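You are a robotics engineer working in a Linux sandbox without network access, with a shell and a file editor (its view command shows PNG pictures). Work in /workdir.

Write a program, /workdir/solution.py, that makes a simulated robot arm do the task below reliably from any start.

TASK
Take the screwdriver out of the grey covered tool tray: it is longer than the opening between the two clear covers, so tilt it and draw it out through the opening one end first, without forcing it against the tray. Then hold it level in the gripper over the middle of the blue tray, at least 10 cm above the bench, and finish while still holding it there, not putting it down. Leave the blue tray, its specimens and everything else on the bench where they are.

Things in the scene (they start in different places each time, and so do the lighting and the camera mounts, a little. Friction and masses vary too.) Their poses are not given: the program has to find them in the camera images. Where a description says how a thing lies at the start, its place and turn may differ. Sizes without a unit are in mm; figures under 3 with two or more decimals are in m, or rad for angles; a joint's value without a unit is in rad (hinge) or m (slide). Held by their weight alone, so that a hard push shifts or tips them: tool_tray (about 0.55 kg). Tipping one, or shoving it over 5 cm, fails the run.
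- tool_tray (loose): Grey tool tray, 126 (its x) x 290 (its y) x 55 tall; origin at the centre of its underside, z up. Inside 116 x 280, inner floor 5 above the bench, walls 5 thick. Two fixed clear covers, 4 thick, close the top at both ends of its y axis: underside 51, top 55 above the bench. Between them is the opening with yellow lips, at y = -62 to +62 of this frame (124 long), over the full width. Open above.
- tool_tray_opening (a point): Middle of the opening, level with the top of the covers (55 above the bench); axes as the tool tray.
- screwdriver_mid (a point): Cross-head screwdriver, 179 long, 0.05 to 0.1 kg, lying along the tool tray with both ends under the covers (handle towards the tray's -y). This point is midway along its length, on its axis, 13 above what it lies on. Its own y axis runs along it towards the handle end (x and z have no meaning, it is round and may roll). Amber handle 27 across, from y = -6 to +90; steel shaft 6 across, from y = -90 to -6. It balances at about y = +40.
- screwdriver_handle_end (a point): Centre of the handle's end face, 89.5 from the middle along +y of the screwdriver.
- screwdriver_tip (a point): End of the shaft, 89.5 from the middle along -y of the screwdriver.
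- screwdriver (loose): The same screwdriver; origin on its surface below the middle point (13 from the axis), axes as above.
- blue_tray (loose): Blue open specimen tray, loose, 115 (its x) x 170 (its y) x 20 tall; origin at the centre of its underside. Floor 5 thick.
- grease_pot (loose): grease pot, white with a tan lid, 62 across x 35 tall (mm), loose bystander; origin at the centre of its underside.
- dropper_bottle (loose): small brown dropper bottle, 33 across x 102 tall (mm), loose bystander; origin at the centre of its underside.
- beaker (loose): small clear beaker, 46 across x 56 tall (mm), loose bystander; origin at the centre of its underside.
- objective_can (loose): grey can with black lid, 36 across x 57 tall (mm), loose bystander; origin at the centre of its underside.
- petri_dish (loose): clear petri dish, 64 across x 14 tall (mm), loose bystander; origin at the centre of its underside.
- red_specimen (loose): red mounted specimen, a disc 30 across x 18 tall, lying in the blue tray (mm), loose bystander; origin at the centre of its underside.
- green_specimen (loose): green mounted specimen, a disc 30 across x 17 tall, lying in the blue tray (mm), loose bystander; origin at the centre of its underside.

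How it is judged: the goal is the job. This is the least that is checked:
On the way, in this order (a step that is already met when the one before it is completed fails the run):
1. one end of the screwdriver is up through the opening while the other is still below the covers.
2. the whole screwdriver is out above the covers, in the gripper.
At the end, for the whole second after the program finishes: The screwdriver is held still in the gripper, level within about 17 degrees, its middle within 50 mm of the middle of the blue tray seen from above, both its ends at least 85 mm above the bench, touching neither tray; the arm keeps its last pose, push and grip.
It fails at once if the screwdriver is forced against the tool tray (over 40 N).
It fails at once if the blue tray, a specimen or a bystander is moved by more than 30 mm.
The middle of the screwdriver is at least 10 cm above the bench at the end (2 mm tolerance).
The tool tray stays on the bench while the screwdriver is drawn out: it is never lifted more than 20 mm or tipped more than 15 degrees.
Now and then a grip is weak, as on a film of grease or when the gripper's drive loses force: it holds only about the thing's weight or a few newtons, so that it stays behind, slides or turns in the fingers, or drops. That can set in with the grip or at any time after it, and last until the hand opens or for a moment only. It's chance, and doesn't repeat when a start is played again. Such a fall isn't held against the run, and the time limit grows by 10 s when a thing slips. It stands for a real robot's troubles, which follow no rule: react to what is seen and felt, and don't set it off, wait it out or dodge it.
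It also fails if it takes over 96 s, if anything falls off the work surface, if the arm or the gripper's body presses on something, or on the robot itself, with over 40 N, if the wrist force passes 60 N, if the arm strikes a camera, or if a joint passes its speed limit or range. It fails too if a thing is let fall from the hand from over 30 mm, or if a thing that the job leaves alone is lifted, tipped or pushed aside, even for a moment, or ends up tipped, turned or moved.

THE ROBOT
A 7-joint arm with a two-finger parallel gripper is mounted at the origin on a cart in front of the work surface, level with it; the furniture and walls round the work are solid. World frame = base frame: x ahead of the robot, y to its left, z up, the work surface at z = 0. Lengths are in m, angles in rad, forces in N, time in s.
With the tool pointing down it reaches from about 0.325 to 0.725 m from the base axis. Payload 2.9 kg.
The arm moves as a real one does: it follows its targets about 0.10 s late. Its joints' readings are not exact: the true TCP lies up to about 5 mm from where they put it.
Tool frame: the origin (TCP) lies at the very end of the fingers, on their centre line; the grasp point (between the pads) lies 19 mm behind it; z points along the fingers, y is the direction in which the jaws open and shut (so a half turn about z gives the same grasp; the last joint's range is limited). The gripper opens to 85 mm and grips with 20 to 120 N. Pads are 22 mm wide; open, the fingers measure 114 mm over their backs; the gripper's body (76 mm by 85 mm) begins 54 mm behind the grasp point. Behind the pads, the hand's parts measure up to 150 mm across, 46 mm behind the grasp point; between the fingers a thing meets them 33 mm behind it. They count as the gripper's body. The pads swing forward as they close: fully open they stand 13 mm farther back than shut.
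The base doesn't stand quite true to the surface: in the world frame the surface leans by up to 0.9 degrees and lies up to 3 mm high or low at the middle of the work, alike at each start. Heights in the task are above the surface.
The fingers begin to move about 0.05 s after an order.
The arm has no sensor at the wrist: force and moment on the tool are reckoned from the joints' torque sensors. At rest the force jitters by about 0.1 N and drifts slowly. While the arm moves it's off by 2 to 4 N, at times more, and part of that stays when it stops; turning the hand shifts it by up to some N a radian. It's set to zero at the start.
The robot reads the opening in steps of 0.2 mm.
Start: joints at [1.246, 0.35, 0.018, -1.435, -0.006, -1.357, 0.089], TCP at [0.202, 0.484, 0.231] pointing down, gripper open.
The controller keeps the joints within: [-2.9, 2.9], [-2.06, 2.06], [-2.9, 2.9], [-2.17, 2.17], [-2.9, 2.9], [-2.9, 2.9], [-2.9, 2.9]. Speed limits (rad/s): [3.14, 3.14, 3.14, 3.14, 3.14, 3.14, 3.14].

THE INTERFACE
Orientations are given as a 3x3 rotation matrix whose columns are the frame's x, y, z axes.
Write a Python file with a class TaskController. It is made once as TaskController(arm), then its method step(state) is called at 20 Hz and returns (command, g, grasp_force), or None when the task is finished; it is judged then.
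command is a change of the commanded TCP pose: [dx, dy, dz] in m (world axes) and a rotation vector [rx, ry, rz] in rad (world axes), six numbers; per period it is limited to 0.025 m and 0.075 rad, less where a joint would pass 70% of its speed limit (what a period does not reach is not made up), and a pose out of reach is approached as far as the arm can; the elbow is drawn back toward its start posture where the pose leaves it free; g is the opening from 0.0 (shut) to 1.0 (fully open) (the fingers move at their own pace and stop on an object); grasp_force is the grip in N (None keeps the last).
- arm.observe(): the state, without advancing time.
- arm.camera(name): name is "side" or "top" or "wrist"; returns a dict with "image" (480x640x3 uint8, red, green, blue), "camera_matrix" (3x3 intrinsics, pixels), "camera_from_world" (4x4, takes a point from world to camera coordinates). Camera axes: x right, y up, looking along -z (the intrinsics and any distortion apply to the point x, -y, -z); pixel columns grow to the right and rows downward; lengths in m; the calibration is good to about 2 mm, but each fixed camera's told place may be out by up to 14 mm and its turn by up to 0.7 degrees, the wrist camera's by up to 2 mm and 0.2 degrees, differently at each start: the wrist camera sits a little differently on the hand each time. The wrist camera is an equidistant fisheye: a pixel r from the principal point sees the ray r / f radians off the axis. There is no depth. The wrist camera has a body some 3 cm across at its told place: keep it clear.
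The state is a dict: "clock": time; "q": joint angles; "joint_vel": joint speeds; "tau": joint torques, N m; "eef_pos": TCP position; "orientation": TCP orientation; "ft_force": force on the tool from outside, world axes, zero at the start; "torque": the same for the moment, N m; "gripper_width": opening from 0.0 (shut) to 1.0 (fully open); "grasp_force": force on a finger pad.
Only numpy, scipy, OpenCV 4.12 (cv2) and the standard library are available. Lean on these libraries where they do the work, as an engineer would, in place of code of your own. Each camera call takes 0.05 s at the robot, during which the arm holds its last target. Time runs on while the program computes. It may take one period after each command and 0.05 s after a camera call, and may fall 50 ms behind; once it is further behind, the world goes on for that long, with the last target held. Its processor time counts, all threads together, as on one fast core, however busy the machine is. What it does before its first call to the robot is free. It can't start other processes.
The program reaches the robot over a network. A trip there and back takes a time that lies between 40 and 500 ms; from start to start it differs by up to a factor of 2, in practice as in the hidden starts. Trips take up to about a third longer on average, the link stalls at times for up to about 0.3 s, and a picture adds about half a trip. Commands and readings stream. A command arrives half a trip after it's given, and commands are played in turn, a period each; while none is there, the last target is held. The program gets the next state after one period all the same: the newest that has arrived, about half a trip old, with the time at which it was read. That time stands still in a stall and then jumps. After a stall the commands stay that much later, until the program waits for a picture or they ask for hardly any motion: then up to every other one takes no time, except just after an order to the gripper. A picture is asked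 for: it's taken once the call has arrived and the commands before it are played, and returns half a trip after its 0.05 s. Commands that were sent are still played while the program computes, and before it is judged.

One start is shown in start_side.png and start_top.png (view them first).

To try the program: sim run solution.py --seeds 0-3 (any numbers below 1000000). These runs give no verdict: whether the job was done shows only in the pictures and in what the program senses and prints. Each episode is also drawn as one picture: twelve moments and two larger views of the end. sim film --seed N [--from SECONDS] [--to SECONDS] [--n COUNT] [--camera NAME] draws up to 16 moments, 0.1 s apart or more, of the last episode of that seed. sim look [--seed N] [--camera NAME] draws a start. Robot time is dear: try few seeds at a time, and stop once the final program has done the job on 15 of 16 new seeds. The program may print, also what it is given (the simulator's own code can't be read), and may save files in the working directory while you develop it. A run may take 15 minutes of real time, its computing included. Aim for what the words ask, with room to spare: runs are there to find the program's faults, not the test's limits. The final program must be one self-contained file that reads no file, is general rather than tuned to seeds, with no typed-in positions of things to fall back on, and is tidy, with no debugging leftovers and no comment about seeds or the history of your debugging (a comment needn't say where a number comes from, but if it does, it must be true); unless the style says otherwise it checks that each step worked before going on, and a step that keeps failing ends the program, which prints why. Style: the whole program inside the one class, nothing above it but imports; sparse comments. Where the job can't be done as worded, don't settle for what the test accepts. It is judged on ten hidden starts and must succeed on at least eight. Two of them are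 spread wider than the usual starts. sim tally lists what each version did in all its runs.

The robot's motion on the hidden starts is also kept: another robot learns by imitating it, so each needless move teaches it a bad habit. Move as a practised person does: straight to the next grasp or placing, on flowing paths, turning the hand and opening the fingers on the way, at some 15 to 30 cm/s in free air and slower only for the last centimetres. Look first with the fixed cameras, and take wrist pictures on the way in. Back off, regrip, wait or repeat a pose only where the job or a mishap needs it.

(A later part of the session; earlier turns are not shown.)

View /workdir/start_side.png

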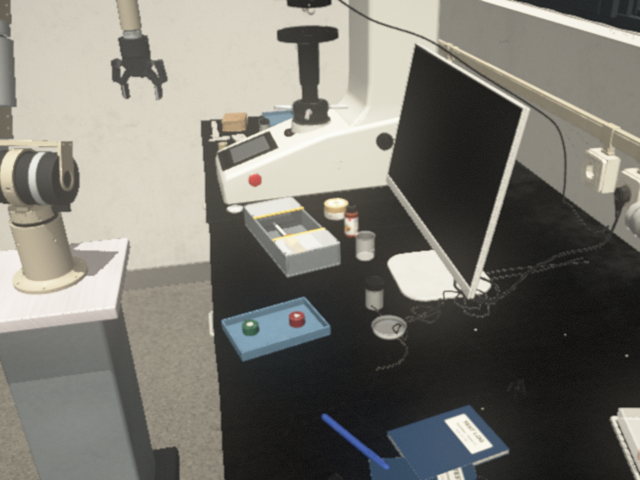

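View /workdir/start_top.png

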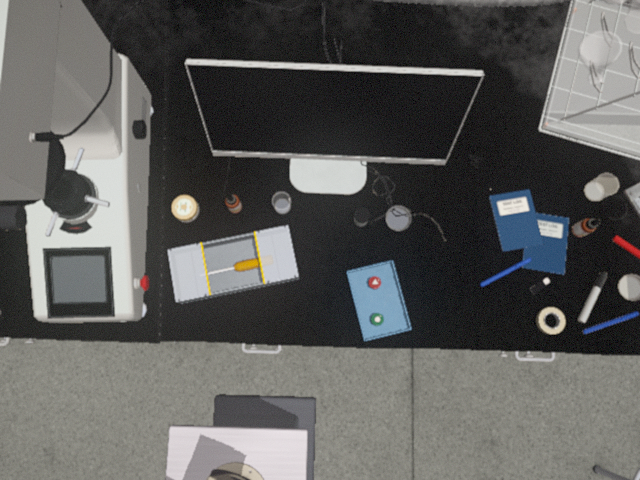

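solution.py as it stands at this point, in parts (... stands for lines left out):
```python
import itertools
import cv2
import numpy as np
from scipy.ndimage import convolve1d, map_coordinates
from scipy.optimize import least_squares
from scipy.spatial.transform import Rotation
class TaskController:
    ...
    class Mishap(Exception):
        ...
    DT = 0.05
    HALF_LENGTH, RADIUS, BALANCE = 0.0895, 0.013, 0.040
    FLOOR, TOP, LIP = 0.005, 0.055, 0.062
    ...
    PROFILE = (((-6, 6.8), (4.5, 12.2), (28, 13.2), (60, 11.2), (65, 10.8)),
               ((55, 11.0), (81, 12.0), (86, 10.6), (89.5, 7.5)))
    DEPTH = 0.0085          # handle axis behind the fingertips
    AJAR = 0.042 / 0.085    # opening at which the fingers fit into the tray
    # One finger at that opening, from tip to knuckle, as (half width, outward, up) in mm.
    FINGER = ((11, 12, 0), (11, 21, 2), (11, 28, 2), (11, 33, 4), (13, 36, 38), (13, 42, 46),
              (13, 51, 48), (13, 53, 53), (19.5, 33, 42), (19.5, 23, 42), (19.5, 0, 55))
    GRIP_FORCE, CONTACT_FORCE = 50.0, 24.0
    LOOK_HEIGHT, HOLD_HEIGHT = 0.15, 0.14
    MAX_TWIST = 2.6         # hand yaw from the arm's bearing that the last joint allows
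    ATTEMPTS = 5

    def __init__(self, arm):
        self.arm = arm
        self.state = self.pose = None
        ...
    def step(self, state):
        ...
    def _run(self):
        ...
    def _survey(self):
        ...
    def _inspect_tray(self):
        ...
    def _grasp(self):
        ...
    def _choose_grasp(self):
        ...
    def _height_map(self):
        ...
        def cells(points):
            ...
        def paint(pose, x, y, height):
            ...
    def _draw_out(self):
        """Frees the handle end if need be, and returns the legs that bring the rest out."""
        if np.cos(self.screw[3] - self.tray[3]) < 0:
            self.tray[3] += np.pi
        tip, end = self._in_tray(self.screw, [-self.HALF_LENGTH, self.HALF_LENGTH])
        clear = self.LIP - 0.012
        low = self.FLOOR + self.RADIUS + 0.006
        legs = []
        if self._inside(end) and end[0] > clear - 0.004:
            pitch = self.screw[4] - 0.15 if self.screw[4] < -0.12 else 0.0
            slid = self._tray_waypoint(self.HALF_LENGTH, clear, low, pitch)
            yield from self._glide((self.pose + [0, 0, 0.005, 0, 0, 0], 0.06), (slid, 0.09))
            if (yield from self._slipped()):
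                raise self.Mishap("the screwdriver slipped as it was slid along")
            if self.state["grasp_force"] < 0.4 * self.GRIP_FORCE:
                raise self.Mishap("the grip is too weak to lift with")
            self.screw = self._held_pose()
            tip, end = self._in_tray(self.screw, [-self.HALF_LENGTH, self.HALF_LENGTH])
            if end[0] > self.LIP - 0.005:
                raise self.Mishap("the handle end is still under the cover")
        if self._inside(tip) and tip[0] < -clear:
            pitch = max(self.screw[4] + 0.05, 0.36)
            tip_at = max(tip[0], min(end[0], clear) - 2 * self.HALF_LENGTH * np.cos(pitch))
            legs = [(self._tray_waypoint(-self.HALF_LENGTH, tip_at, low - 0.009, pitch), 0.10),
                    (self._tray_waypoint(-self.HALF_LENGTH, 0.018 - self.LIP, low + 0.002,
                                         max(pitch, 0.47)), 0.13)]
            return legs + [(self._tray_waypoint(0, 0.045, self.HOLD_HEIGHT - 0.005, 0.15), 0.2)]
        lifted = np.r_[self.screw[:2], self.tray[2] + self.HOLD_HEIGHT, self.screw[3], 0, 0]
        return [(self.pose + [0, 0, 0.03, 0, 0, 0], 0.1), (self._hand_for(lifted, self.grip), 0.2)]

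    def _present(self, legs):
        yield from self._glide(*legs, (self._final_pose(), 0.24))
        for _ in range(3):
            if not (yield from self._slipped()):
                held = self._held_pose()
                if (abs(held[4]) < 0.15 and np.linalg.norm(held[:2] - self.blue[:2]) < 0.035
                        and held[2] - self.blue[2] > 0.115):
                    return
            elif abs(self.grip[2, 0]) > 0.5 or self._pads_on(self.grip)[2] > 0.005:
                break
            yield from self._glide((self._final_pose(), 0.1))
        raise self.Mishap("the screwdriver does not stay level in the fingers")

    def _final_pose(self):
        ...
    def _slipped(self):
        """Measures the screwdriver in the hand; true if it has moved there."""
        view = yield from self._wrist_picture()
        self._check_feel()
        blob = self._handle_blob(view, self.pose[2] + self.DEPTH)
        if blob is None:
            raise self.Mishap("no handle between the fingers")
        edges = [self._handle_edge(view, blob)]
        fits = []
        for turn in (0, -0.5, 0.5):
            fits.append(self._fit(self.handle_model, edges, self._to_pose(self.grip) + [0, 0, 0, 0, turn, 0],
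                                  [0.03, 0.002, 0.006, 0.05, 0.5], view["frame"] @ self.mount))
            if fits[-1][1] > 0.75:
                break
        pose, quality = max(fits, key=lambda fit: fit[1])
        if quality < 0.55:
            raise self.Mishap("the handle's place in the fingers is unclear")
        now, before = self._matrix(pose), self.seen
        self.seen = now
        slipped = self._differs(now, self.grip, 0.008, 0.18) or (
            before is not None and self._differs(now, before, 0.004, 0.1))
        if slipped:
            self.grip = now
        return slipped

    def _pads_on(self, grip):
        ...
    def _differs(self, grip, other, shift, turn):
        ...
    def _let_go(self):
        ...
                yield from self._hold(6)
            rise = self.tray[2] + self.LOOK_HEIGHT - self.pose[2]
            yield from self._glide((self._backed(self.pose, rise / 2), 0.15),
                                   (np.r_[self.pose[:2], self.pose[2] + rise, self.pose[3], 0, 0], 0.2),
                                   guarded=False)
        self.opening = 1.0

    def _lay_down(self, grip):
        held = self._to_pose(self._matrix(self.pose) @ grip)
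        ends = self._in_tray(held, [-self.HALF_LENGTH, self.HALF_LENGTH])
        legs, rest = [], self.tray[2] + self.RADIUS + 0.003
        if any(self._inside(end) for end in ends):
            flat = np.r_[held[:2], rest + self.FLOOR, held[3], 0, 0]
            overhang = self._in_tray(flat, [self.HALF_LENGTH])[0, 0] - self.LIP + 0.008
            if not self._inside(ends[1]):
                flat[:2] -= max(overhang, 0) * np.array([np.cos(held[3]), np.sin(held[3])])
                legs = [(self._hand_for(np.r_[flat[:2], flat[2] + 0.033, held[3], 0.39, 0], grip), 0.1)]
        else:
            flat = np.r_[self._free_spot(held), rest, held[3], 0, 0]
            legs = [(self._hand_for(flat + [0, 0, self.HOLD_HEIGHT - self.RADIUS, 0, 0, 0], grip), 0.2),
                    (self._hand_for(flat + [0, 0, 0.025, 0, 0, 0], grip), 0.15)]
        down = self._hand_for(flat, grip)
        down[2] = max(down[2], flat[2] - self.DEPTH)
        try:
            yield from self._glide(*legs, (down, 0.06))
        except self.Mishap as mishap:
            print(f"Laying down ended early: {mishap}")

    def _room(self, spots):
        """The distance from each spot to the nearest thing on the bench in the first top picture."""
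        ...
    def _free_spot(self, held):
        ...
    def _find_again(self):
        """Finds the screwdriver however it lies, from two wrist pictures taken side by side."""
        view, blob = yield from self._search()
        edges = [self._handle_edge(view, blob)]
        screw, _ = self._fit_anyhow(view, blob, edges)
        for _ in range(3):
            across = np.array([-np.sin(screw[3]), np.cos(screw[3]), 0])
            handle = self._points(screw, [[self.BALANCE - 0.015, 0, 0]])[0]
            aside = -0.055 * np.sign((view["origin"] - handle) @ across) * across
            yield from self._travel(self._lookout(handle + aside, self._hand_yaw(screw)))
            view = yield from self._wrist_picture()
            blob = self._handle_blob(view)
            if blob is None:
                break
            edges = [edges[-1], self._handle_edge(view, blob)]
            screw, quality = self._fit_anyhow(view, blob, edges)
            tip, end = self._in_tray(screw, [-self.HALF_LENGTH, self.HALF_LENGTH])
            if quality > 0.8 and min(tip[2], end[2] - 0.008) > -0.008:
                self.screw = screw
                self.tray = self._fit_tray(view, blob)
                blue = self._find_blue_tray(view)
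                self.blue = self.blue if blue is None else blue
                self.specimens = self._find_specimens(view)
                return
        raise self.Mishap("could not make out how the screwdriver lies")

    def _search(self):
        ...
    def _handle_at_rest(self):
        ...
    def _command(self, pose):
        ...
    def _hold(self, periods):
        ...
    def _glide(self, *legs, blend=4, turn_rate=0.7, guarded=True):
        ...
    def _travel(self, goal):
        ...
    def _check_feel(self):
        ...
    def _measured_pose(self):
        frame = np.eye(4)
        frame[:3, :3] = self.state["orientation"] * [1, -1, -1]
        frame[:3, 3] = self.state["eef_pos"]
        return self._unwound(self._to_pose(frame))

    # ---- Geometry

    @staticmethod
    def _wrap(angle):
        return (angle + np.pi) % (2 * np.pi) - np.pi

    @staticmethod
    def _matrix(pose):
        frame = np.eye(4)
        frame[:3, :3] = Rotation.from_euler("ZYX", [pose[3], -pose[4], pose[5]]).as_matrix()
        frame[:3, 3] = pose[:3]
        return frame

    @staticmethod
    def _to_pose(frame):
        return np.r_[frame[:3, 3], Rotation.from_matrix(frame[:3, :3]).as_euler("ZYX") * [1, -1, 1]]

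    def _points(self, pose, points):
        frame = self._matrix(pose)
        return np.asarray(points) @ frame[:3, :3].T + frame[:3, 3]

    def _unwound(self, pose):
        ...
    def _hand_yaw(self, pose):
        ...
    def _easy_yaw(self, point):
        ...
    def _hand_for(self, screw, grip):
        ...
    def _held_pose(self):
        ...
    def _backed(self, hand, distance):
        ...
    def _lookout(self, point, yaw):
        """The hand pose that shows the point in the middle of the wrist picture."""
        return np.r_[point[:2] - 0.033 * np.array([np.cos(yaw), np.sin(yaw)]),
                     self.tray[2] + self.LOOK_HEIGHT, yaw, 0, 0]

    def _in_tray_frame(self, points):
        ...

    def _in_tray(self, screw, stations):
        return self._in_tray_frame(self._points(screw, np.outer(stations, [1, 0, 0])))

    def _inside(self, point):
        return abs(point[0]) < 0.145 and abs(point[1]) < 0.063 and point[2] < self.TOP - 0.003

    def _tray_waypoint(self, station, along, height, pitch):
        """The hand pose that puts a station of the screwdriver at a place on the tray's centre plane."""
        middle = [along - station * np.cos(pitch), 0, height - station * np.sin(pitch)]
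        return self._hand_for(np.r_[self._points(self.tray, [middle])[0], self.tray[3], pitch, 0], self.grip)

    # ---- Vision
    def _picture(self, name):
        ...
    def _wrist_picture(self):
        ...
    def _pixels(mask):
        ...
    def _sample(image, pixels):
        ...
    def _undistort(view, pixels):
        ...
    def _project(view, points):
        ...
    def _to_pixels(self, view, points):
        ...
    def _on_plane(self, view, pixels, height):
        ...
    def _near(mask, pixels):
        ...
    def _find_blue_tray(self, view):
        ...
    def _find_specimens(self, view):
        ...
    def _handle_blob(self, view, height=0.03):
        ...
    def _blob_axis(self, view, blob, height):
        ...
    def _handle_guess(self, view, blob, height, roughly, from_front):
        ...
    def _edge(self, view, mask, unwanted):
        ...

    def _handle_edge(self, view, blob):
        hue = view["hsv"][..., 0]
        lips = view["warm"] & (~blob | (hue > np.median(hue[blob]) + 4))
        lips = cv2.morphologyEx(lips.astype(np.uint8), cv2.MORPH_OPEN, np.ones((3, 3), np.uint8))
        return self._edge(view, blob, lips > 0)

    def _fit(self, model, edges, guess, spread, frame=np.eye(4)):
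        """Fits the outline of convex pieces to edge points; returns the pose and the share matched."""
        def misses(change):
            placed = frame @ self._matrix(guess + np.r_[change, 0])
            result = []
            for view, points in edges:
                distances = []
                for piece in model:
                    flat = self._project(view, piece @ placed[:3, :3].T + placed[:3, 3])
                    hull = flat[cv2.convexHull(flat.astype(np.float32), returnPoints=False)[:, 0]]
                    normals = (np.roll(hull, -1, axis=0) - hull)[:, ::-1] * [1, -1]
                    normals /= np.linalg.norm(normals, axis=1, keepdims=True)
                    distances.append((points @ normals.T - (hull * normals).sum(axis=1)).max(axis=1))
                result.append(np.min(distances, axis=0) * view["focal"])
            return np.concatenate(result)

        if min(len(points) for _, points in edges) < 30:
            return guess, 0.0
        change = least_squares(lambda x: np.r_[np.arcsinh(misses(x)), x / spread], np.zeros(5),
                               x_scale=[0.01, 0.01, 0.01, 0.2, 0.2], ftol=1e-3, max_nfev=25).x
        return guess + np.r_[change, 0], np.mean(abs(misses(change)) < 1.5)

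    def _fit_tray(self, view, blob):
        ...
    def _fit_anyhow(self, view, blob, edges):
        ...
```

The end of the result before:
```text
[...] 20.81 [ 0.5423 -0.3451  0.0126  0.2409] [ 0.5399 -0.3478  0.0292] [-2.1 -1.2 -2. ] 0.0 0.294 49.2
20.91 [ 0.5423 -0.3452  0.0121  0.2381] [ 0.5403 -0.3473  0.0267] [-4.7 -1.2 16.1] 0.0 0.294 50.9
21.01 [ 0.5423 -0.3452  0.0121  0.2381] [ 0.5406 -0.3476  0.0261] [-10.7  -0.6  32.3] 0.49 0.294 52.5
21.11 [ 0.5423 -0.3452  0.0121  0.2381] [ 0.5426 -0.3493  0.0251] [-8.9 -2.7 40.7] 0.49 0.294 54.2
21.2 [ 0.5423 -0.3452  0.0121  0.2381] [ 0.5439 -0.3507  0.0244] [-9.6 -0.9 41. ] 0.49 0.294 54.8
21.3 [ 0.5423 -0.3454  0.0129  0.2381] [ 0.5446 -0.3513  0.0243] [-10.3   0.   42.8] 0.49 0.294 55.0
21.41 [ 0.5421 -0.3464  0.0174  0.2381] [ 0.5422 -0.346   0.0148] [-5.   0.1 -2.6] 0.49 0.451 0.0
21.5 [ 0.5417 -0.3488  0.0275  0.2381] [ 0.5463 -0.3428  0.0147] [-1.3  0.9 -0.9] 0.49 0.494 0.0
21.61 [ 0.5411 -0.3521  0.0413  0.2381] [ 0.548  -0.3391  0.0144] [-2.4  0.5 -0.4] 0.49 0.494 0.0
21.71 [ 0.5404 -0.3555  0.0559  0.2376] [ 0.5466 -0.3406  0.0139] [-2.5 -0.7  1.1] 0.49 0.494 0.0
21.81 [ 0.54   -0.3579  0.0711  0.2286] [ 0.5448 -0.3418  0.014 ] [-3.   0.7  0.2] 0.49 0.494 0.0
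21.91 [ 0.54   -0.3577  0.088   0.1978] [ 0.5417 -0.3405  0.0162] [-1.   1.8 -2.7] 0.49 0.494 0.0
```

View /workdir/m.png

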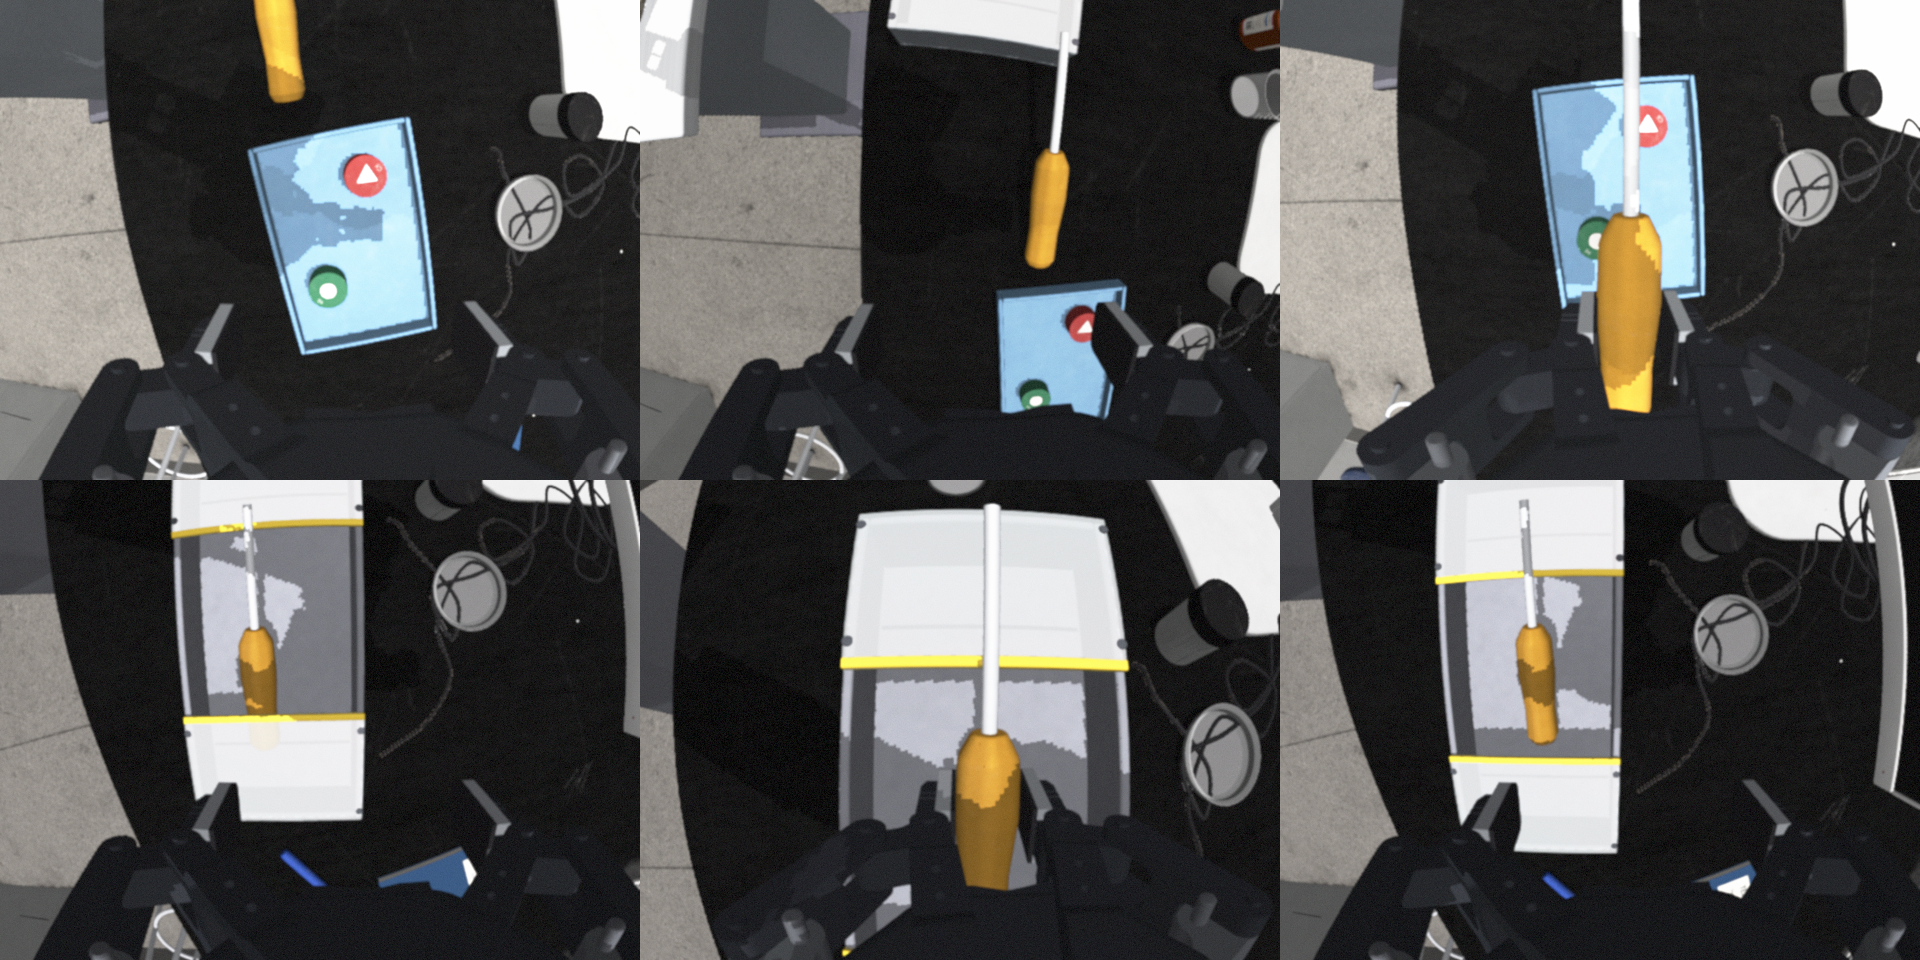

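```bash
cd /workdir; cat > c8.py <<'E'
exec(open('show.py').read())
D=[]
for f in F[4:]:
    log,pics,notes=pickle.load(open(f,'rb'));c=pics[1];v=view(c);mount=np.linalg.solve(v['frame'],t._matrix(t._measured_pose()))
    for i,c in enumerate(pics):
        if c['name']=='wrist' and .27<c['state']['gripper_width']<.31 and c['state']['grasp_force']>3:
            v=view(c);H=v['frame']@mount;N=[x[2] for x in notes if x[0]==i]
            if not N: continue
            G=t._to_pose(np.linalg.solve(H,N[0]));b=t._handle_blob(v,H[2,3]+.0085)
            D.append((v,H,b,np.array([G[0],0,.0085,np.pi*(G[0]>0),0,0]),t._handle_edge(v,b)[1]))
print(len(D))
for cut,smax,sz,sp in ((0,0,.006,.5),(.0045,0,.006,.5),(.0045,.046,.006,.5),(.0045,.044,.003,.5),(.0045,1,.003,.5),(.0045,0,.003,.5)):
    R=[]
    for v,H,b,g,p in D:
        d=np.c_[p,np.ones(len(p))]@v['axes'].T@H[:3,:3];o=(v['origin']-H[:3,3])@H[:3,:3];x=(o+d*(.0085-o[2])/d[:,2:])
        front=x[:,0]>x[:,0].max()-.006;y0=np.mean([x[front,1].min(),x[front,1].max()])
        s=abs(g[0])-x[:,0]*np.sign(g[0])
        keep=~(front&(abs(x[:,1]-y0)<cut))&((x[:,0]>.014)|(s>smax)|(g[0]<0))
        out=[t._fit(t.handle_model,[(v,p[keep])],g+[0,0,0,0,k,0]*np.ones(6),[.03,.002,sz,.05,sp],H) for k in (0,)]
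        x,q=out[0];R.append([t._pads_on(t._matrix(x))[2]*1e3,x[4],q])
    R=np.array(R);print(cut,smax,sz,'sunk',np.percentile(R[:,0],[0,5,50,95,100]).round(1),'pitch',np.percentile(R[:,1],[0,5,50,95,100]).round(2),'q',R[:,2].min().round(2))
E
python3 c8.py
```

```text
60
0 0 0.006 sunk [-5.9 -3.4 -1.4  0.9  4.3] pitch [-0.11 -0.1  -0.05  0.06  0.24] q 0.85
0.0045 0 0.006 sunk [-4.4 -3.  -0.9  1.1  4.3] pitch [-0.12 -0.11 -0.06  0.09  0.12] q 0.91
0.0045 0.046 0.006 sunk [-4.4 -3.5 -1.6  1.6  4.3] pitch [-0.2  -0.19 -0.05  0.09  0.18] q 0.94
0.0045 0.044 0.003 sunk [-7.2 -3.6 -2.2  1.8  4.4] pitch [-0.19 -0.16 -0.04  0.12  0.25] q 0.94
0.0045 1 0.003 sunk [-9.6 -8.3 -2.1  2.2  6.8] pitch [-0.19 -0.18  0.07  0.19  0.23] q 0.94
0.0045 0 0.003 sunk [-4.3 -3.  -0.9  1.1  4.4] pitch [-0.12 -0.11 -0.05  0.08  0.12] q 0.91
```

```bash
cd /workdir; python3 - <<'E'
s=open('solution.py').read()
def rep(a,b):
    global s
    assert s.count(a)==1,a
    s=s.replace(a,b)
rep("""        edges = [self._handle_edge(view, blob)]
        fits = []
""","""        edges = [(view, self._without_notch(self._handle_edge(view, blob)[1]))]
        fits = []
""")
rep("self._differs(now, before, 0.004, 0.1))","self._differs(now, before, 0.004, 0.12))")
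rep("""    def _fit(self, model""","""    @staticmethod
    def _without_notch(points):
        \"\"\"Drops the middle of the held handle's top edge, where the shaft cuts into its outline.\"\"\"
        if not len(points):
            return points
        top = points[:, 1] < points[:, 1].min() + 0.045
        middle = (points[top, 0].min() + points[top, 0].max()) / 2
        return points[~top | (abs(points[:, 0] - middle) > 0.033)]

    def _fit(self, model""")
a=s.index("    def _lay_down");b=s.index("    def _room")
s=s[:a]+'''    def _lay_down(self, grip):
        held = self._to_pose(self._matrix(self.pose) @ grip)
        tip, end = self._in_tray(held, [-self.HALF_LENGTH, self.HALF_LENGTH])
        if self._inside(end):
            legs = [(self.pose - [0, 0, 0.003, 0, 0, 0], 0.05)]
        elif self._inside(tip):
            legs = [(self._tray_waypoint(grip, self.HALF_LENGTH, self.CLEAR, 0.08, self.TILT), 0.1),
                    (self._tray_waypoint(grip, self.HALF_LENGTH, self.CLEAR, self.SLIDE_HEIGHT, 0), 0.06)]
        else:
            spot = self._free_spot(held)
            legs = [(self._hand_for(np.r_[spot, self.tray[2] + height, held[3], 0, 0], grip), speed)
                    for height, speed in ((self.HOLD_HEIGHT, 0.2), (0.045, 0.15), (0.022, 0.06))]
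        try:
            yield from self._glide(*legs)
        except self.Mishap as mishap:
            print(f"Laying down ended early: {mishap}")

'''+s[b:]
a=s.index("        clear = self.LIP - 0.012");b=s.index("    def _present")
s=s[:a]+'''        if self._inside(end) and end[0] > self.CLEAR - 0.004:
            pitch = self.screw[4] - 0.15 if self.screw[4] < -0.12 else 0.0
            slid = self._tray_waypoint(self.grip, self.HALF_LENGTH, self.CLEAR, self.SLIDE_HEIGHT, pitch)
            yield from self._glide((self.pose + [0, 0, 0.005, 0, 0, 0], 0.06), (slid, 0.09))
            if (yield from self._slipped()):
                raise self.Mishap("the screwdriver slipped as it was slid along")
            if self.state["grasp_force"] < 0.4 * self.GRIP_FORCE:
                raise self.Mishap("the grip is too weak to lift with")
            self.screw = self._held_pose()
            tip, end = self._in_tray(self.screw, [-self.HALF_LENGTH, self.HALF_LENGTH])
            if end[0] > self.LIP - 0.005:
                raise self.Mishap("the handle end is still under the cover")
        if self._inside(tip) and tip[0] < -self.CLEAR:
            pitch = max(self.screw[4] + 0.05, self.TILT)
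            tip_at = max(tip[0], min(end[0], self.CLEAR) - 2 * self.HALF_LENGTH * np.cos(pitch))
            handle_up = self._tray_waypoint(self.grip, -self.HALF_LENGTH, tip_at, 0.015, pitch)
            tip_free = self._tray_waypoint(self.grip, -self.HALF_LENGTH, 0.018 - self.LIP, 0.026,
                                           max(pitch, self.TILT + 0.11))
            above = self._tray_waypoint(self.grip, 0, 0.045, self.HOLD_HEIGHT - 0.005, 0.15)
            return [(handle_up, 0.10), (tip_free, 0.13), (above, 0.2)]
        lifted = np.r_[self.screw[:2], self.tray[2] + self.HOLD_HEIGHT, self.screw[3], 0, 0]
        return [(self.pose + [0, 0, 0.03, 0, 0, 0], 0.1), (self._hand_for(lifted, self.grip), 0.2)]

'''+s[b:]
rep("def _tray_waypoint(self, station,","def _tray_waypoint(self, grip, station,")
rep("self.tray[3], pitch, 0], self.grip)","self.tray[3], pitch, 0], grip)")
rep("""    LOOK_HEIGHT,""","""    CLEAR = 0.050           # where along the tray the handle end passes the lip with room
    SLIDE_HEIGHT, TILT = 0.024, 0.36
    LOOK_HEIGHT,""")
open('solution.py','w').write(s)
s=open('c8.py').read().split("for cut,")[0]+'''
R=[]
for v,H,b,g,p in D:
    x,q=t._fit(t.handle_model,[(v,t._without_notch(p))],g,[.03,.002,.006,.05,.5],H);R.append([t._pads_on(t._matrix(x))[2]*1e3,x[4],q])
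print(np.percentile(R,[0,5,50,95,100],axis=0))
# start the fit from a wrong pose, as after a slip
for d in ([.012,0,0,0,0,0],[-.02,0,0,0,0,0],[0,0,0,0,.3,0],[0,0,0,0,-.3,0],[0,0,.007,0,0,0]):
    n=0;E=[]
    for v,H,b,g,p in D[::3]:
        G=t._matrix(g)
        W=(t._matrix([d[0],0,d[2]+.0085,0,-d[4],0])@t._matrix([0,0,-.0085,0,0,0]))@G
        x,q=t._fit(t.handle_model,[(v,t._without_notch(p))],t._to_pose(W),[.03,.002,.006,.05,.5],H)
        n+=t._differs(t._matrix(x),W,.008,.18) or d[2]>0 and False;E.append([x[0]-g[0],x[4],q])
    print(d,n,len(D[::3]),np.abs(E).max(0),np.min(E,0)[2])
'''
open('c9.py','w').write(s)
E
python3 c9.py; cat solution.py
```

```text
60
[[-4.3122 -0.1227  0.913 ]
 [-2.9987 -0.1096  0.9401]
 [-0.9497 -0.0573  0.9825]
 [ 1.1022  0.0961  1.    ]
 [ 4.3803  0.1243  1.    ]]
[0.012, 0, 0, 0, 0, 0] 20 20 [0.0016 0.1244 1.    ] 0.9401197604790419
[-0.02, 0, 0, 0, 0, 0] 20 20 [0.0016 0.1244 1.    ] 0.9401197604790419
[0, 0, 0, 0, 0.3, 0] 20 20 [0.0015 0.1197 1.    ] 0.9401197604790419
[0, 0, 0, 0, -0.3, 0] 19 20 [0.0017 0.1294 1.    ] 0.9401197604790419
[0, 0, 0.007, 0, 0, 0] 12 20 [0.0016 0.1217 1.    ] 0.9401197604790419
import itertools

import cv2
import numpy as np
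from scipy.ndimage import convolve1d, map_coordinates
from scipy.optimize import least_squares
from scipy.spatial.transform import Rotation


class TaskController:
    """Draws the screwdriver out handle first and holds it level over the blue tray.

    A pose is [x, y, z, yaw, pitch, roll] of a z-up frame; positive pitch raises its x axis.
    Hand: origin at the TCP, x towards the wrist camera. Screwdriver: origin at its middle,
    x towards the handle end. Tool tray: origin under its centre, x along its length.
    """

    class Mishap(Exception):
        pass

    DT = 0.05
    HALF_LENGTH, RADIUS, BALANCE = 0.0895, 0.013, 0.040
    FLOOR, TOP, LIP = 0.005, 0.055, 0.062
    # Two convex pieces of the handle, as (station, radius) in mm.
    PROFILE = (((-6, 6.8), (4.5, 12.2), (28, 13.2), (60, 11.2), (65, 10.8)),
               ((55, 11.0), (81, 12.0), (86, 10.6), (89.5, 7.5)))
    DEPTH = 0.0085          # handle axis behind the fingertips
    AJAR = 0.042 / 0.085    # opening at which the fingers fit into the tray
    # One finger at that opening, from tip to knuckle, as (half width, outward, up) in mm.
    FINGER = ((11, 12, 0), (11, 21, 2), (11, 28, 2), (11, 33, 4), (13, 36, 38), (13, 42, 46),
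              (13, 51, 48), (13, 53, 53), (19.5, 33, 42), (19.5, 23, 42), (19.5, 0, 55))
    GRIP_FORCE, CONTACT_FORCE = 50.0, 24.0
    CLEAR = 0.050           # where along the tray the handle end passes the lip with room
    SLIDE_HEIGHT, TILT = 0.024, 0.36
    LOOK_HEIGHT, HOLD_HEIGHT = 0.15, 0.14
    MAX_TWIST = 2.6         # hand yaw from the arm's bearing that the last joint allows
    ATTEMPTS = 5

    def __init__(self, arm):
        self.arm = arm
        self.state = self.pose = None
        self.velocity = np.zeros(6)
        self.opening = 1.0
        self.tray = self.screw = self.blue = self.overview = None
        self.specimens = np.zeros((0, 3))
        self.grip = None    # screwdriver in the hand frame, while it is held
        self.seen = None    # the same, as last measured in a wrist picture
        self.mount = None   # hand in the wrist camera's frame
        ring = np.linspace(0, 2 * np.pi, 20, endpoint=False)
        self.handle_model = [
            np.array([[s, r * np.cos(a), r * np.sin(a)] for s, r in piece for a in ring]) / 1000
            for piece in self.PROFILE]
        self.lip_model = [
            np.array(list(itertools.product((side * self.LIP, side * (self.LIP + 0.004)),
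                                            (-0.063, 0.063), (self.TOP - 0.004, self.TOP))))
            for side in (-1, 1)]
        outline = np.vstack([np.linspace(a, b, 5) for a, b in zip(self.FINGER, self.FINGER[1:])]) / 1000
        self.finger_model = np.vstack([outline * [along, side, 1] for along in np.linspace(-1, 1, 5)
                                       for side in (-1, 1)])
        self.program = self._run()

    def step(self, state):
        self.state = state
        command = next(self.program, None)
        return None if command is None else (command, self.opening, self.GRIP_FORCE)

    # ---- The job

    def _run(self):
        self.pose = self._measured_pose()
        for attempt in range(self.ATTEMPTS):
            try:
                if self.blue is None:
                    self._survey()
                if self.screw is None:
                    yield from self._inspect_tray()
                else:
                    yield from self._find_again()
                yield from self._grasp()
                yield from self._present((yield from self._draw_out()))
                print("Holding the screwdriver level over the blue tray.")
                return
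            except self.Mishap as mishap:
                print(f"Attempt {attempt + 1}, {self.state['clock']:.1f} s: {mishap}")
                yield from self._let_go()
        print(f"Stopping: the job failed {self.ATTEMPTS} times.")

    def _survey(self):
        view = self.overview = self._picture("top")
        blob = self._handle_blob(view)
        if blob is None:
            raise self.Mishap("no amber handle in the top picture")
        centre, yaw = self._blob_axis(view, blob, self.FLOOR + self.RADIUS)
        lips = self._on_plane(view, self._pixels(view["warm"] & ~blob), self.TOP)[:, :2]
        lips = lips[np.linalg.norm(lips - centre[:2], axis=1) < 0.13]
        if len(lips) < 60:
            raise self.Mishap("no yellow lips round the handle in the top picture")
        middle, _, angle = cv2.minAreaRect(lips.astype(np.float32))
        yaw += (np.radians(angle) - yaw + np.pi / 4) % (np.pi / 2) - np.pi / 4
        if (centre[:2] - middle) @ [np.cos(yaw), np.sin(yaw)] < 0:
            yaw += np.pi
        self.tray = np.r_[middle, 0, yaw, 0, 0]
        self.blue = self._find_blue_tray(view)
        if self.blue is None:
            raise self.Mishap("no blue tray in the top picture")

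    def _inspect_tray(self):
        yaw = self._hand_yaw(self.tray)
        yield from self._travel(self._lookout(self.tray, yaw))
        view = yield from self._wrist_picture()
        blob = self._handle_blob(view)
        if blob is None:
            raise self.Mishap("no handle in the wrist picture")
        rough = self.tray
        self.tray = self._fit_tray(view, blob)
        top_error = self.tray[:3] - rough[:3]
        self.blue[:3] += top_error
        self.overview["origin"] += top_error
        height = self.tray[2] + self.FLOOR + self.RADIUS
        guess = self._handle_guess(view, blob, height, self.tray[3], from_front=True)
        self.screw, quality = self._fit(self.handle_model, [self._handle_edge(view, blob)],
                                        guess, [0.02, 0.02, 1e-4, 0.3, 1e-3])
        if quality < 0.7:
            raise self.Mishap("the handle does not seem to lie flat in the tray")

    def _grasp(self):
        grasp, in_hand = self._choose_grasp()
        self.opening = self.AJAR
        yield from self._glide((self._backed(grasp, 0.07), 0.18), (self._backed(grasp, 0.02), 0.15),
                               (grasp, 0.06))
        self.opening = 0.0
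        yield from self._hold(3)
        self.grip, self.seen = in_hand, None

    def _choose_grasp(self):
        """The most upright grasp near the balance point for which the fingers have room."""
        side = self._wrap(self._hand_yaw(self.screw) - self.screw[3])
        options = sorted(itertools.product(np.arange(0.010, 0.083, 0.003), np.arange(-3, 4) * 0.13,
                                           (self.DEPTH, 0.0055, 0.003)),
                         key=lambda o: abs(o[0] - self.BALANCE) + 0.08 * abs(o[1]) - 8 * o[2])
        swept = np.vstack([self.finger_model + [0, 0, back] for back in (0, 0.015, 0.03, 0.05)])
        heights, cells = self._height_map()
        for margin in (4, 2):
            grown = cv2.dilate(heights, np.ones((2 * margin + 1, 2 * margin + 1), np.uint8))
            for station, lean, depth in options:
                in_hand = np.linalg.inv(self._matrix([station, 0, -depth, side, 0, 0]))
                grasp = self._hand_for(np.r_[self.screw[:5], lean], in_hand)
                if lean and np.linalg.norm(self._backed(grasp, 0.33)[:2]) > 0.66:
                    continue    # the wrist would lean out over the back of the bench
                points = self._points(grasp, swept)
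                columns, rows = cells(points).T
                if (points[:, 2] > grown[rows, columns] + 0.0015).all():
                    return grasp, in_hand
        raise self.Mishap("there is no room for the fingers beside the handle")

    def _height_map(self):
        """The heights of what stands round the screwdriver, in 1 mm cells, and their indexer."""
        corner = self.screw[:2] - 0.2
        lowest = self._points(self.screw, [[0.005, 0, 0], [0.08, 0, 0]])[:, 2].min() - self.RADIUS
        floor = min(self.tray[2] + self.FLOOR, lowest)
        heights = np.full((400, 400), floor, np.float32)

        def cells(points):
            return np.round((points[:, :2] - corner) * 1000).astype(np.int32)

        def paint(pose, x, y, height):
            corners = self._points(pose, [[-x, -y, 0], [x, -y, 0], [x, y, 0], [-x, y, 0]])
            cv2.fillConvexPoly(heights, cells(corners), height)

        grid = np.array(list(itertools.product(np.arange(0.002, 0.4, 0.004), repeat=2)))[:, ::-1]
        cluttered = self._room(corner + grid).reshape(100, 100) == 0
        heights[np.kron(cluttered, np.ones((4, 4), bool))] = self.tray[2] + 0.06
        paint(self.tray, 0.175, 0.09, floor)
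        paint(self.blue, 0.11, 0.083, floor)
        paint(self.blue, 0.085, 0.0575, self.blue[2] + 0.02)
        paint(self.blue, 0.080, 0.0525, floor)
        for cell in cells(self.specimens):
            cv2.circle(heights, cell.tolist(), 16, self.blue[2] + 0.023, -1)
        paint(self.tray, 0.145, 0.063, self.tray[2] + self.TOP)
        paint(self.tray, self.LIP, 0.058, floor)
        return heights, cells

    def _draw_out(self):
        """Frees the handle end if need be, and returns the legs that bring the rest out."""
        if np.cos(self.screw[3] - self.tray[3]) < 0:
            self.tray[3] += np.pi
        tip, end = self._in_tray(self.screw, [-self.HALF_LENGTH, self.HALF_LENGTH])
        if self._inside(end) and end[0] > self.CLEAR - 0.004:
            pitch = self.screw[4] - 0.15 if self.screw[4] < -0.12 else 0.0
            slid = self._tray_waypoint(self.grip, self.HALF_LENGTH, self.CLEAR, self.SLIDE_HEIGHT, pitch)
            yield from self._glide((self.pose + [0, 0, 0.005, 0, 0, 0], 0.06), (slid, 0.09))
            if (yield from self._slipped()):
                raise self.Mishap("the screwdriver slipped as it was slid along")
            if self.state["grasp_force"] < 0.4 * self.GRIP_FORCE:
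                raise self.Mishap("the grip is too weak to lift with")
            self.screw = self._held_pose()
            tip, end = self._in_tray(self.screw, [-self.HALF_LENGTH, self.HALF_LENGTH])
            if end[0] > self.LIP - 0.005:
                raise self.Mishap("the handle end is still under the cover")
        if self._inside(tip) and tip[0] < -self.CLEAR:
            pitch = max(self.screw[4] + 0.05, self.TILT)
            tip_at = max(tip[0], min(end[0], self.CLEAR) - 2 * self.HALF_LENGTH * np.cos(pitch))
            handle_up = self._tray_waypoint(self.grip, -self.HALF_LENGTH, tip_at, 0.015, pitch)
            tip_free = self._tray_waypoint(self.grip, -self.HALF_LENGTH, 0.018 - self.LIP, 0.026,
                                           max(pitch, self.TILT + 0.11))
            above = self._tray_waypoint(self.grip, 0, 0.045, self.HOLD_HEIGHT - 0.005, 0.15)
            return [(handle_up, 0.10), (tip_free, 0.13), (above, 0.2)]
        lifted = np.r_[self.screw[:2], self.tray[2] + self.HOLD_HEIGHT, self.screw[3], 0, 0]
        return [(self.pose + [0, 0, 0.03, 0, 0, 0], 0.1), (self._hand_for(lifted, self.grip), 0.2)]

    def _present(self, legs):
        yield from self._glide(*legs, (self._final_pose(), 0.24))
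        for _ in range(3):
            if not (yield from self._slipped()):
                held = self._held_pose()
                if (abs(held[4]) < 0.15 and np.linalg.norm(held[:2] - self.blue[:2]) < 0.035
                        and held[2] - self.blue[2] > 0.115):
                    return
            elif abs(self.grip[2, 0]) > 0.5 or self._pads_on(self.grip)[2] > 0.005:
                break
            yield from self._glide((self._final_pose(), 0.1))
        raise self.Mishap("the screwdriver does not stay level in the fingers")

    def _final_pose(self):
        yaw = self._easy_yaw(self.blue) + self._to_pose(self.grip)[3]
        return self._hand_for(np.r_[self.blue[:3] + [0, 0, self.HOLD_HEIGHT], yaw, 0, 0], self.grip)

    def _slipped(self):
        """Measures the screwdriver in the hand; true if it has moved there."""
        view = yield from self._wrist_picture()
        self._check_feel()
        blob = self._handle_blob(view, self.pose[2] + self.DEPTH)
        if blob is None:
            raise self.Mishap("no handle between the fingers")
        edges = [(view, self._without_notch(self._handle_edge(view, blob)[1]))]
        fits = []
        for turn in (0, -0.5, 0.5):
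            fits.append(self._fit(self.handle_model, edges, self._to_pose(self.grip) + [0, 0, 0, 0, turn, 0],
                                  [0.03, 0.002, 0.006, 0.05, 0.5], view["frame"] @ self.mount))
            if fits[-1][1] > 0.75:
                break
        pose, quality = max(fits, key=lambda fit: fit[1])
        if quality < 0.55:
            raise self.Mishap("the handle's place in the fingers is unclear")
        now, before = self._matrix(pose), self.seen
        self.seen = now
        slipped = self._differs(now, self.grip, 0.008, 0.18) or (
            before is not None and self._differs(now, before, 0.004, 0.12))
        if slipped:
            self.grip = now
        return slipped

    def _pads_on(self, grip):
        """Where the planned point of contact lies in the screwdriver's frame."""
        return np.linalg.solve(grip, [0, 0, self.DEPTH, 1])[:3]

    def _differs(self, grip, other, shift, turn):
        along, _, sunk = self._pads_on(grip) - self._pads_on(other)
        return abs(along) > shift or sunk > 0.005 or abs(np.arcsin(grip[2, 0]) - np.arcsin(other[2, 0])) > turn

    # ---- Recovery

    def _let_go(self):
        """Lays down what is still held, opens the fingers and backs away."""
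        grip, self.grip = self.grip, None
        if np.linalg.norm(self.state["ft_force"]) > self.CONTACT_FORCE:
            yield from self._glide((self._measured_pose(), 0.15), blend=1, guarded=False)
        for _ in range(4):
            yield self._command(self.pose + 0.6 * self.velocity)
        if grip is not None and self.state["gripper_width"] > 0.2:
            yield from self._lay_down(grip)
        if self.tray is not None and self.pose[2] < self.tray[2] + self.LOOK_HEIGHT - 0.03:
            if self.opening < self.AJAR:
                self.opening = self.AJAR
                yield from self._hold(6)
            rise = self.tray[2] + self.LOOK_HEIGHT - self.pose[2]
            yield from self._glide((self._backed(self.pose, rise / 2), 0.15),
                                   (np.r_[self.pose[:2], self.pose[2] + rise, self.pose[3], 0, 0], 0.2),
                                   guarded=False)
        self.opening = 1.0

    def _lay_down(self, grip):
        held = self._to_pose(self._matrix(self.pose) @ grip)
< truncated lines 295-404 >
... blend + 1)
        path = np.column_stack([np.interp(ticks, knots, column) for column in poses.T])
        window = np.hanning(2 * blend + 3)[1:-1]
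        for pose in convolve1d(path, window / window.sum(), axis=0, mode="nearest"):
            if guarded:
                self._check_feel()
            yield self._command(pose)

    def _travel(self, goal):
        """A move in free air, bowed outwards where it would pass too near the base."""
        line = np.linspace(self.pose, goal, 9)[1:]
        reach = np.linalg.norm(line[:-1, :2], axis=1, keepdims=True)
        line[:-1, :2] *= np.maximum(1, 0.36 / reach)
        yield from self._glide(*[(pose, 0.28) for pose in line], blend=6, turn_rate=1.2)

    def _check_feel(self):
        if np.linalg.norm(self.state["ft_force"]) > self.CONTACT_FORCE:
            raise self.Mishap("the hand met something")
        if self.grip is not None and self.state["gripper_width"] < 0.2:
            raise self.Mishap("the screwdriver is no longer between the fingers")

    def _measured_pose(self):
        frame = np.eye(4)
        frame[:3, :3] = self.state["orientation"] * [1, -1, -1]
        frame[:3, 3] = self.state["eef_pos"]
        return self._unwound(self._to_pose(frame))

    # ---- Geometry

    @staticmethod
    def _wrap(angle):
        return (angle + np.pi) % (2 * np.pi) - np.pi

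    @staticmethod
    def _matrix(pose):
        frame = np.eye(4)
        frame[:3, :3] = Rotation.from_euler("ZYX", [pose[3], -pose[4], pose[5]]).as_matrix()
        frame[:3, 3] = pose[:3]
        return frame

    @staticmethod
    def _to_pose(frame):
        return np.r_[frame[:3, 3], Rotation.from_matrix(frame[:3, :3]).as_euler("ZYX") * [1, -1, 1]]

    def _points(self, pose, points):
        frame = self._matrix(pose)
        return np.asarray(points) @ frame[:3, :3].T + frame[:3, 3]

    def _unwound(self, pose):
        bearing = np.arctan2(pose[1], pose[0])
        return np.r_[pose[:3], bearing + self._wrap(pose[3] - bearing), pose[4:]]

    def _hand_yaw(self, pose):
        """Of the two hand yaws along the given pose's x axis, the nearer one the wrist can take."""
        bearing = np.arctan2(pose[1], pose[0])
        twists = self._wrap(pose[3] - bearing + np.array([0, np.pi]))
        yaws = bearing + twists[abs(twists) < self.MAX_TWIST]
        return yaws[np.argmin(abs(yaws - self.pose[3]))]

    def _easy_yaw(self, point):
        """The present hand yaw, or the nearest one the wrist can take at the point."""
        bearing = np.arctan2(point[1], point[0])
        return np.clip(self.pose[3], bearing - self.MAX_TWIST, bearing + self.MAX_TWIST)

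    def _hand_for(self, screw, grip):
        return self._unwound(self._to_pose(self._matrix(screw) @ np.linalg.inv(grip)))

    def _held_pose(self):
        return self._to_pose(self._matrix(self.pose) @ self.grip)

    def _backed(self, hand, distance):
        return np.r_[self._points(hand, [[0, 0, distance]])[0], hand[3:]]

    def _lookout(self, point, yaw):
        """The hand pose that shows the point in the middle of the wrist picture."""
        return np.r_[point[:2] - 0.033 * np.array([np.cos(yaw), np.sin(yaw)]),
                     self.tray[2] + self.LOOK_HEIGHT, yaw, 0, 0]

    def _in_tray_frame(self, points):
        return (points - self.tray[:3]) @ self._matrix(self.tray)[:3, :3]

    def _in_tray(self, screw, stations):
        return self._in_tray_frame(self._points(screw, np.outer(stations, [1, 0, 0])))

    def _inside(self, point):
        return abs(point[0]) < 0.145 and abs(point[1]) < 0.063 and point[2] < self.TOP - 0.003

    def _tray_waypoint(self, grip, station, along, height, pitch):
        """The hand pose that puts a station of the screwdriver at a place on the tray's centre plane."""
        middle = [along - station * np.cos(pitch), 0, height - station * np.sin(pitch)]
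        return self._hand_for(np.r_[self._points(self.tray, [middle])[0], self.tray[3], pitch, 0], grip)

    # ---- Vision

    def _picture(self, name):
        shot = self.arm.camera(name)
        self.state = self.arm.observe()
        frame = np.linalg.inv(shot["camera_from_world"]) * [1, -1, -1, 1]
        image = cv2.GaussianBlur(shot["image"], (3, 3), 0)
        hsv = cv2.cvtColor(image, cv2.COLOR_RGB2HSV)
        red, blue = image[..., 0].astype(np.float32), image[..., 2].astype(np.float32)
        warm = (cv2.inRange(hsv, (11, 90, 50), (36, 255, 255)) > 0) & (red - blue > 38)
        chroma = red ** 1.4 - blue ** 1.4
        return dict(image=image, hsv=hsv, chroma=chroma, warm=warm, fisheye=name == "wrist",
                    frame=frame, origin=frame[:3, 3], axes=frame[:3, :3],
                    focal=shot["camera_matrix"][0, 0], centre=shot["camera_matrix"][:2, 2])

    def _wrist_picture(self):
        """Also takes up any difference between the commanded and the true hand pose."""
        view = self._picture("wrist")
        if self.mount is None:
            self.mount = np.linalg.solve(view["frame"], self._matrix(self._measured_pose()))
        for _ in range(4):
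            if abs(self.state["joint_vel"]).max() < 0.04:
                break
            yield from self._hold(1)
        self.pose = self._measured_pose()
        return view

    @staticmethod
    def _pixels(mask):
        return np.argwhere(mask)[:, ::-1].astype(float)

    @staticmethod
    def _sample(image, pixels):
        return map_coordinates(image, pixels.T[::-1], order=1, output=float)

    @staticmethod
    def _undistort(view, pixels):
        flat = (pixels - view["centre"]) / view["focal"]
        if view["fisheye"]:
            angle = np.linalg.norm(flat, axis=1, keepdims=True) + 1e-9
            flat = flat * np.tan(angle) / angle
        return flat

    @staticmethod
    def _project(view, points):
        local = (points - view["origin"]) @ view["axes"]
        return local[:, :2] / local[:, 2:]

    def _to_pixels(self, view, points):
        flat = self._project(view, points)
        if view["fisheye"]:
            radius = np.linalg.norm(flat, axis=1, keepdims=True) + 1e-9
            flat = flat * np.arctan(radius) / radius
        return flat * view["focal"] + view["centre"]

    def _on_plane(self, view, pixels, height):
        rays = np.c_[self._undistort(view, pixels), np.ones(len(pixels))] @ view["axes"].T
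        return view["origin"] + rays * (height - view["origin"][2]) / rays[:, 2:]

    @staticmethod
    def _near(mask, pixels):
        return cv2.distanceTransform((~mask).astype(np.uint8), cv2.DIST_L2, 5) <= pixels

    def _find_blue_tray(self, view):
        mask = cv2.inRange(view["hsv"], (88, 45, 70), (116, 255, 255))
        mask = cv2.morphologyEx(mask, cv2.MORPH_CLOSE, np.ones((3, 3), np.uint8))
        mask = cv2.morphologyEx(mask, cv2.MORPH_OPEN, np.ones((9, 9), np.uint8))
        found = []
        for contour in cv2.findContours(mask, cv2.RETR_EXTERNAL, cv2.CHAIN_APPROX_SIMPLE)[0]:
            if cv2.contourArea(contour) > 1500:
                rim = self._on_plane(view, contour[:, 0], self.tray[2] + 0.02)
                middle, size, angle = cv2.minAreaRect(rim[:, :2].astype(np.float32))
                misfit = abs(np.sort(size) - [0.115, 0.170]).sum()
                if misfit < (0.015 if view["fisheye"] else 0.04) and np.linalg.norm(middle) < 0.8:
                    found.append((misfit, middle, np.radians(angle + 90 * (size[1] > size[0]))))
        if not found:
            return None
        _, middle, yaw = min(found)
        return np.r_[middle, self.tray[2], yaw, 0, 0]

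    def _find_specimens(self, view):
        hue, saturation, value = np.moveaxis(view["hsv"], 2, 0)
        coloured = (saturation > 80) & (value > 60) & ((hue < 7) | (hue > 168) | ((hue > 55) & (hue < 86)))
        _, _, stats, centres = cv2.connectedComponentsWithStats(coloured.astype(np.uint8))
        centres = centres[1:][stats[1:, cv2.CC_STAT_AREA] > 200]
        points = self._on_plane(view, centres, self.blue[2] + 0.018)
        return points[np.linalg.norm(points[:, :2] - self.blue[:2], axis=1) < 0.1]

    def _handle_blob(self, view, height=0.03):
        """The mask of the handle: amber, and too thick to be a lip."""
        scale = view["focal"] * abs(view["axes"][2, 2]) / (view["origin"][2] - height)
        core = ~self._near(~view["warm"], 0.0065 * scale)
        count, labels, stats, centres = cv2.connectedComponentsWithStats(core.astype(np.uint8))
        found = []
        for i in range(1, count):
            hue, saturation, _ = np.median(view["hsv"][labels == i], axis=0)
            area = stats[i, cv2.CC_STAT_AREA] / scale ** 2
            reach = np.linalg.norm(self._on_plane(view, centres[i:i + 1], height)[0, :2])
            if 14.5 < hue < 33 and saturation > 115 and 1e-4 < area < 3e-3 and 0.3 < reach < 0.78:
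                found.append((area * saturation, i))
        if not found:
            return None
        return view["warm"] & self._near(labels == max(found)[1], 0.009 * scale)

    def _blob_axis(self, view, blob, height):
        points = self._on_plane(view, self._pixels(blob), height)
        axis = np.linalg.eigh(np.cov(points[:, :2].T))[1][:, 1]
        return points.mean(axis=0), np.arctan2(axis[1], axis[0])

    def _handle_guess(self, view, blob, height, roughly, from_front):
        centre, yaw = self._blob_axis(view, blob, height)
        if np.cos(yaw - roughly) < 0:
            yaw += np.pi
        axis = np.array([np.cos(yaw), np.sin(yaw), 0])
        along = (self._on_plane(view, self._pixels(blob), height) - centre) @ axis
        middle = along.min() + 0.007 if from_front else along.max() - self.HALF_LENGTH
        return np.r_[centre + middle * axis, yaw, 0, 0]

    def _edge(self, view, mask, unwanted):
        edge = mask & self._near(~mask, 1) & ~self._near(unwanted, 3)
        pixels = self._pixels(edge[:350])   # the knuckles hide the rows below
        soft = cv2.GaussianBlur(mask.astype(np.float32), (0, 0), 1.5)
        normals = -np.column_stack([self._sample(cv2.Sobel(soft, -1, *order), pixels)
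                                    for order in ((1, 0), (0, 1))])
        normals /= np.linalg.norm(normals, axis=1, keepdims=True) + 1e-9
        across = np.array([self._sample(view["chroma"], pixels + step * normals)
                           for step in np.arange(-3, 3.1, 0.5)])
        fall = np.maximum(-np.diff(across, axis=0), 1e-3) ** 2
        offsets = np.arange(-2.75, 3, 0.5) @ fall / fall.sum(axis=0)
        return view, self._undistort(view, pixels + offsets[:, None] * normals)

    def _handle_edge(self, view, blob):
        hue = view["hsv"][..., 0]
        lips = view["warm"] & (~blob | (hue > np.median(hue[blob]) + 4))
        lips = cv2.morphologyEx(lips.astype(np.uint8), cv2.MORPH_OPEN, np.ones((3, 3), np.uint8))
        return self._edge(view, blob, lips > 0)

    @staticmethod
    def _without_notch(points):
        """Drops the middle of the held handle's top edge, where the shaft cuts into its outline."""
        if not len(points):
            return points
        top = points[:, 1] < points[:, 1].min() + 0.045
        middle = (points[top, 0].min() + points[top, 0].max()) / 2
        return points[~top | (abs(points[:, 0] - middle) > 0.033)]

    def _fit(self, model, edges, guess, spread, frame=np.eye(4)):
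        """Fits the outline of convex pieces to edge points; returns the pose and the share matched."""
        def misses(change):
            placed = frame @ self._matrix(guess + np.r_[change, 0])
            result = []
            for view, points in edges:
                distances = []
                for piece in model:
                    flat = self._project(view, piece @ placed[:3, :3].T + placed[:3, 3])
                    hull = flat[cv2.convexHull(flat.astype(np.float32), returnPoints=False)[:, 0]]
                    normals = (np.roll(hull, -1, axis=0) - hull)[:, ::-1] * [1, -1]
                    normals /= np.linalg.norm(normals, axis=1, keepdims=True)
                    distances.append((points @ normals.T - (hull * normals).sum(axis=1)).max(axis=1))
                result.append(np.min(distances, axis=0) * view["focal"])
            return np.concatenate(result)

        if min(len(points) for _, points in edges) < 30:
            return guess, 0.0
        change = least_squares(lambda x: np.r_[np.arcsinh(misses(x)), x / spread], np.zeros(5),
                               x_scale=[0.01, 0.01, 0.01, 0.2, 0.2], ftol=1e-3, max_nfev=25).x
        return guess + np.r_[change, 0], np.mean(abs(misses(change)) < 1.5)

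    def _fit_tray(self, view, blob):
        """Refines the tray's pose from its lips; its height only on the first look."""
        lips = view["warm"] & ~blob
        pixels = self._pixels(lips)
        local = self._in_tray_frame(self._on_plane(view, pixels, self.tray[2] + self.TOP))
        near = (abs(local[:, :2]) < 0.11).all(axis=1)
        lips[tuple(pixels[~near].astype(int).T[::-1])] = False
        guess, first = self.tray.copy(), self.screw is None
        if first:
            each = [local[near & (side * local[:, 0] > 0.02), :2] for side in (-1, 1)]
            if min(map(len, each)) < 200:
                raise self.Mishap("the tray's lips are not both in the wrist picture")
            each = [lip[abs(lip[:, 0] - np.median(lip[:, 0])) < 0.008] for lip in each]
            middle = np.mean([np.percentile(lip, [4, 96], axis=0) for lip in each], axis=(0, 1))
            guess[:3] = self._points(self.tray, [np.r_[middle, 0]])[0]
        tray, quality = self._fit(self.lip_model, [self._edge(view, lips, blob)], guess,
                                  [0.01, 0.01, 0.005 if first else 1e-5, 0.1, 1e-4])
        if quality > 0.7:
            return np.r_[tray[:4], 0, 0]
        if first:
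            raise self.Mishap("the tray's lips are unclear in the wrist picture")
        return self.tray

    def _fit_anyhow(self, view, blob, edges):
        """Tries the handle both ways round; the visible shaft helps to tell them apart."""
        height = self.tray[2] + 0.03
        _, yaw = self._blob_axis(view, blob, height)
        found = []
        for roughly, from_front in itertools.product((yaw, yaw + np.pi), (True, False)):
            guess = self._handle_guess(view, blob, height, roughly, from_front)
            screw, quality = self._fit(self.handle_model, edges, guess, [0.03, 0.03, 0.02, 0.3, 0.2])
            lines = [self._points(screw, [[s, offset, 0] for s in np.linspace(-0.04, -0.01, 8)])
                     for offset in (-0.007, 0, 0.007)]
            left, shaft, right = [self._sample(view["hsv"][..., 2], self._to_pixels(view, line))
                                  for line in lines]
            contrast = np.median(shaft - np.maximum(left, right))
            found.append((quality + 0.2 * np.clip(contrast / 30, 0, 1), quality, screw))
        _, quality, screw = max(found, key=lambda f: f[0])
        return screw, quality
```

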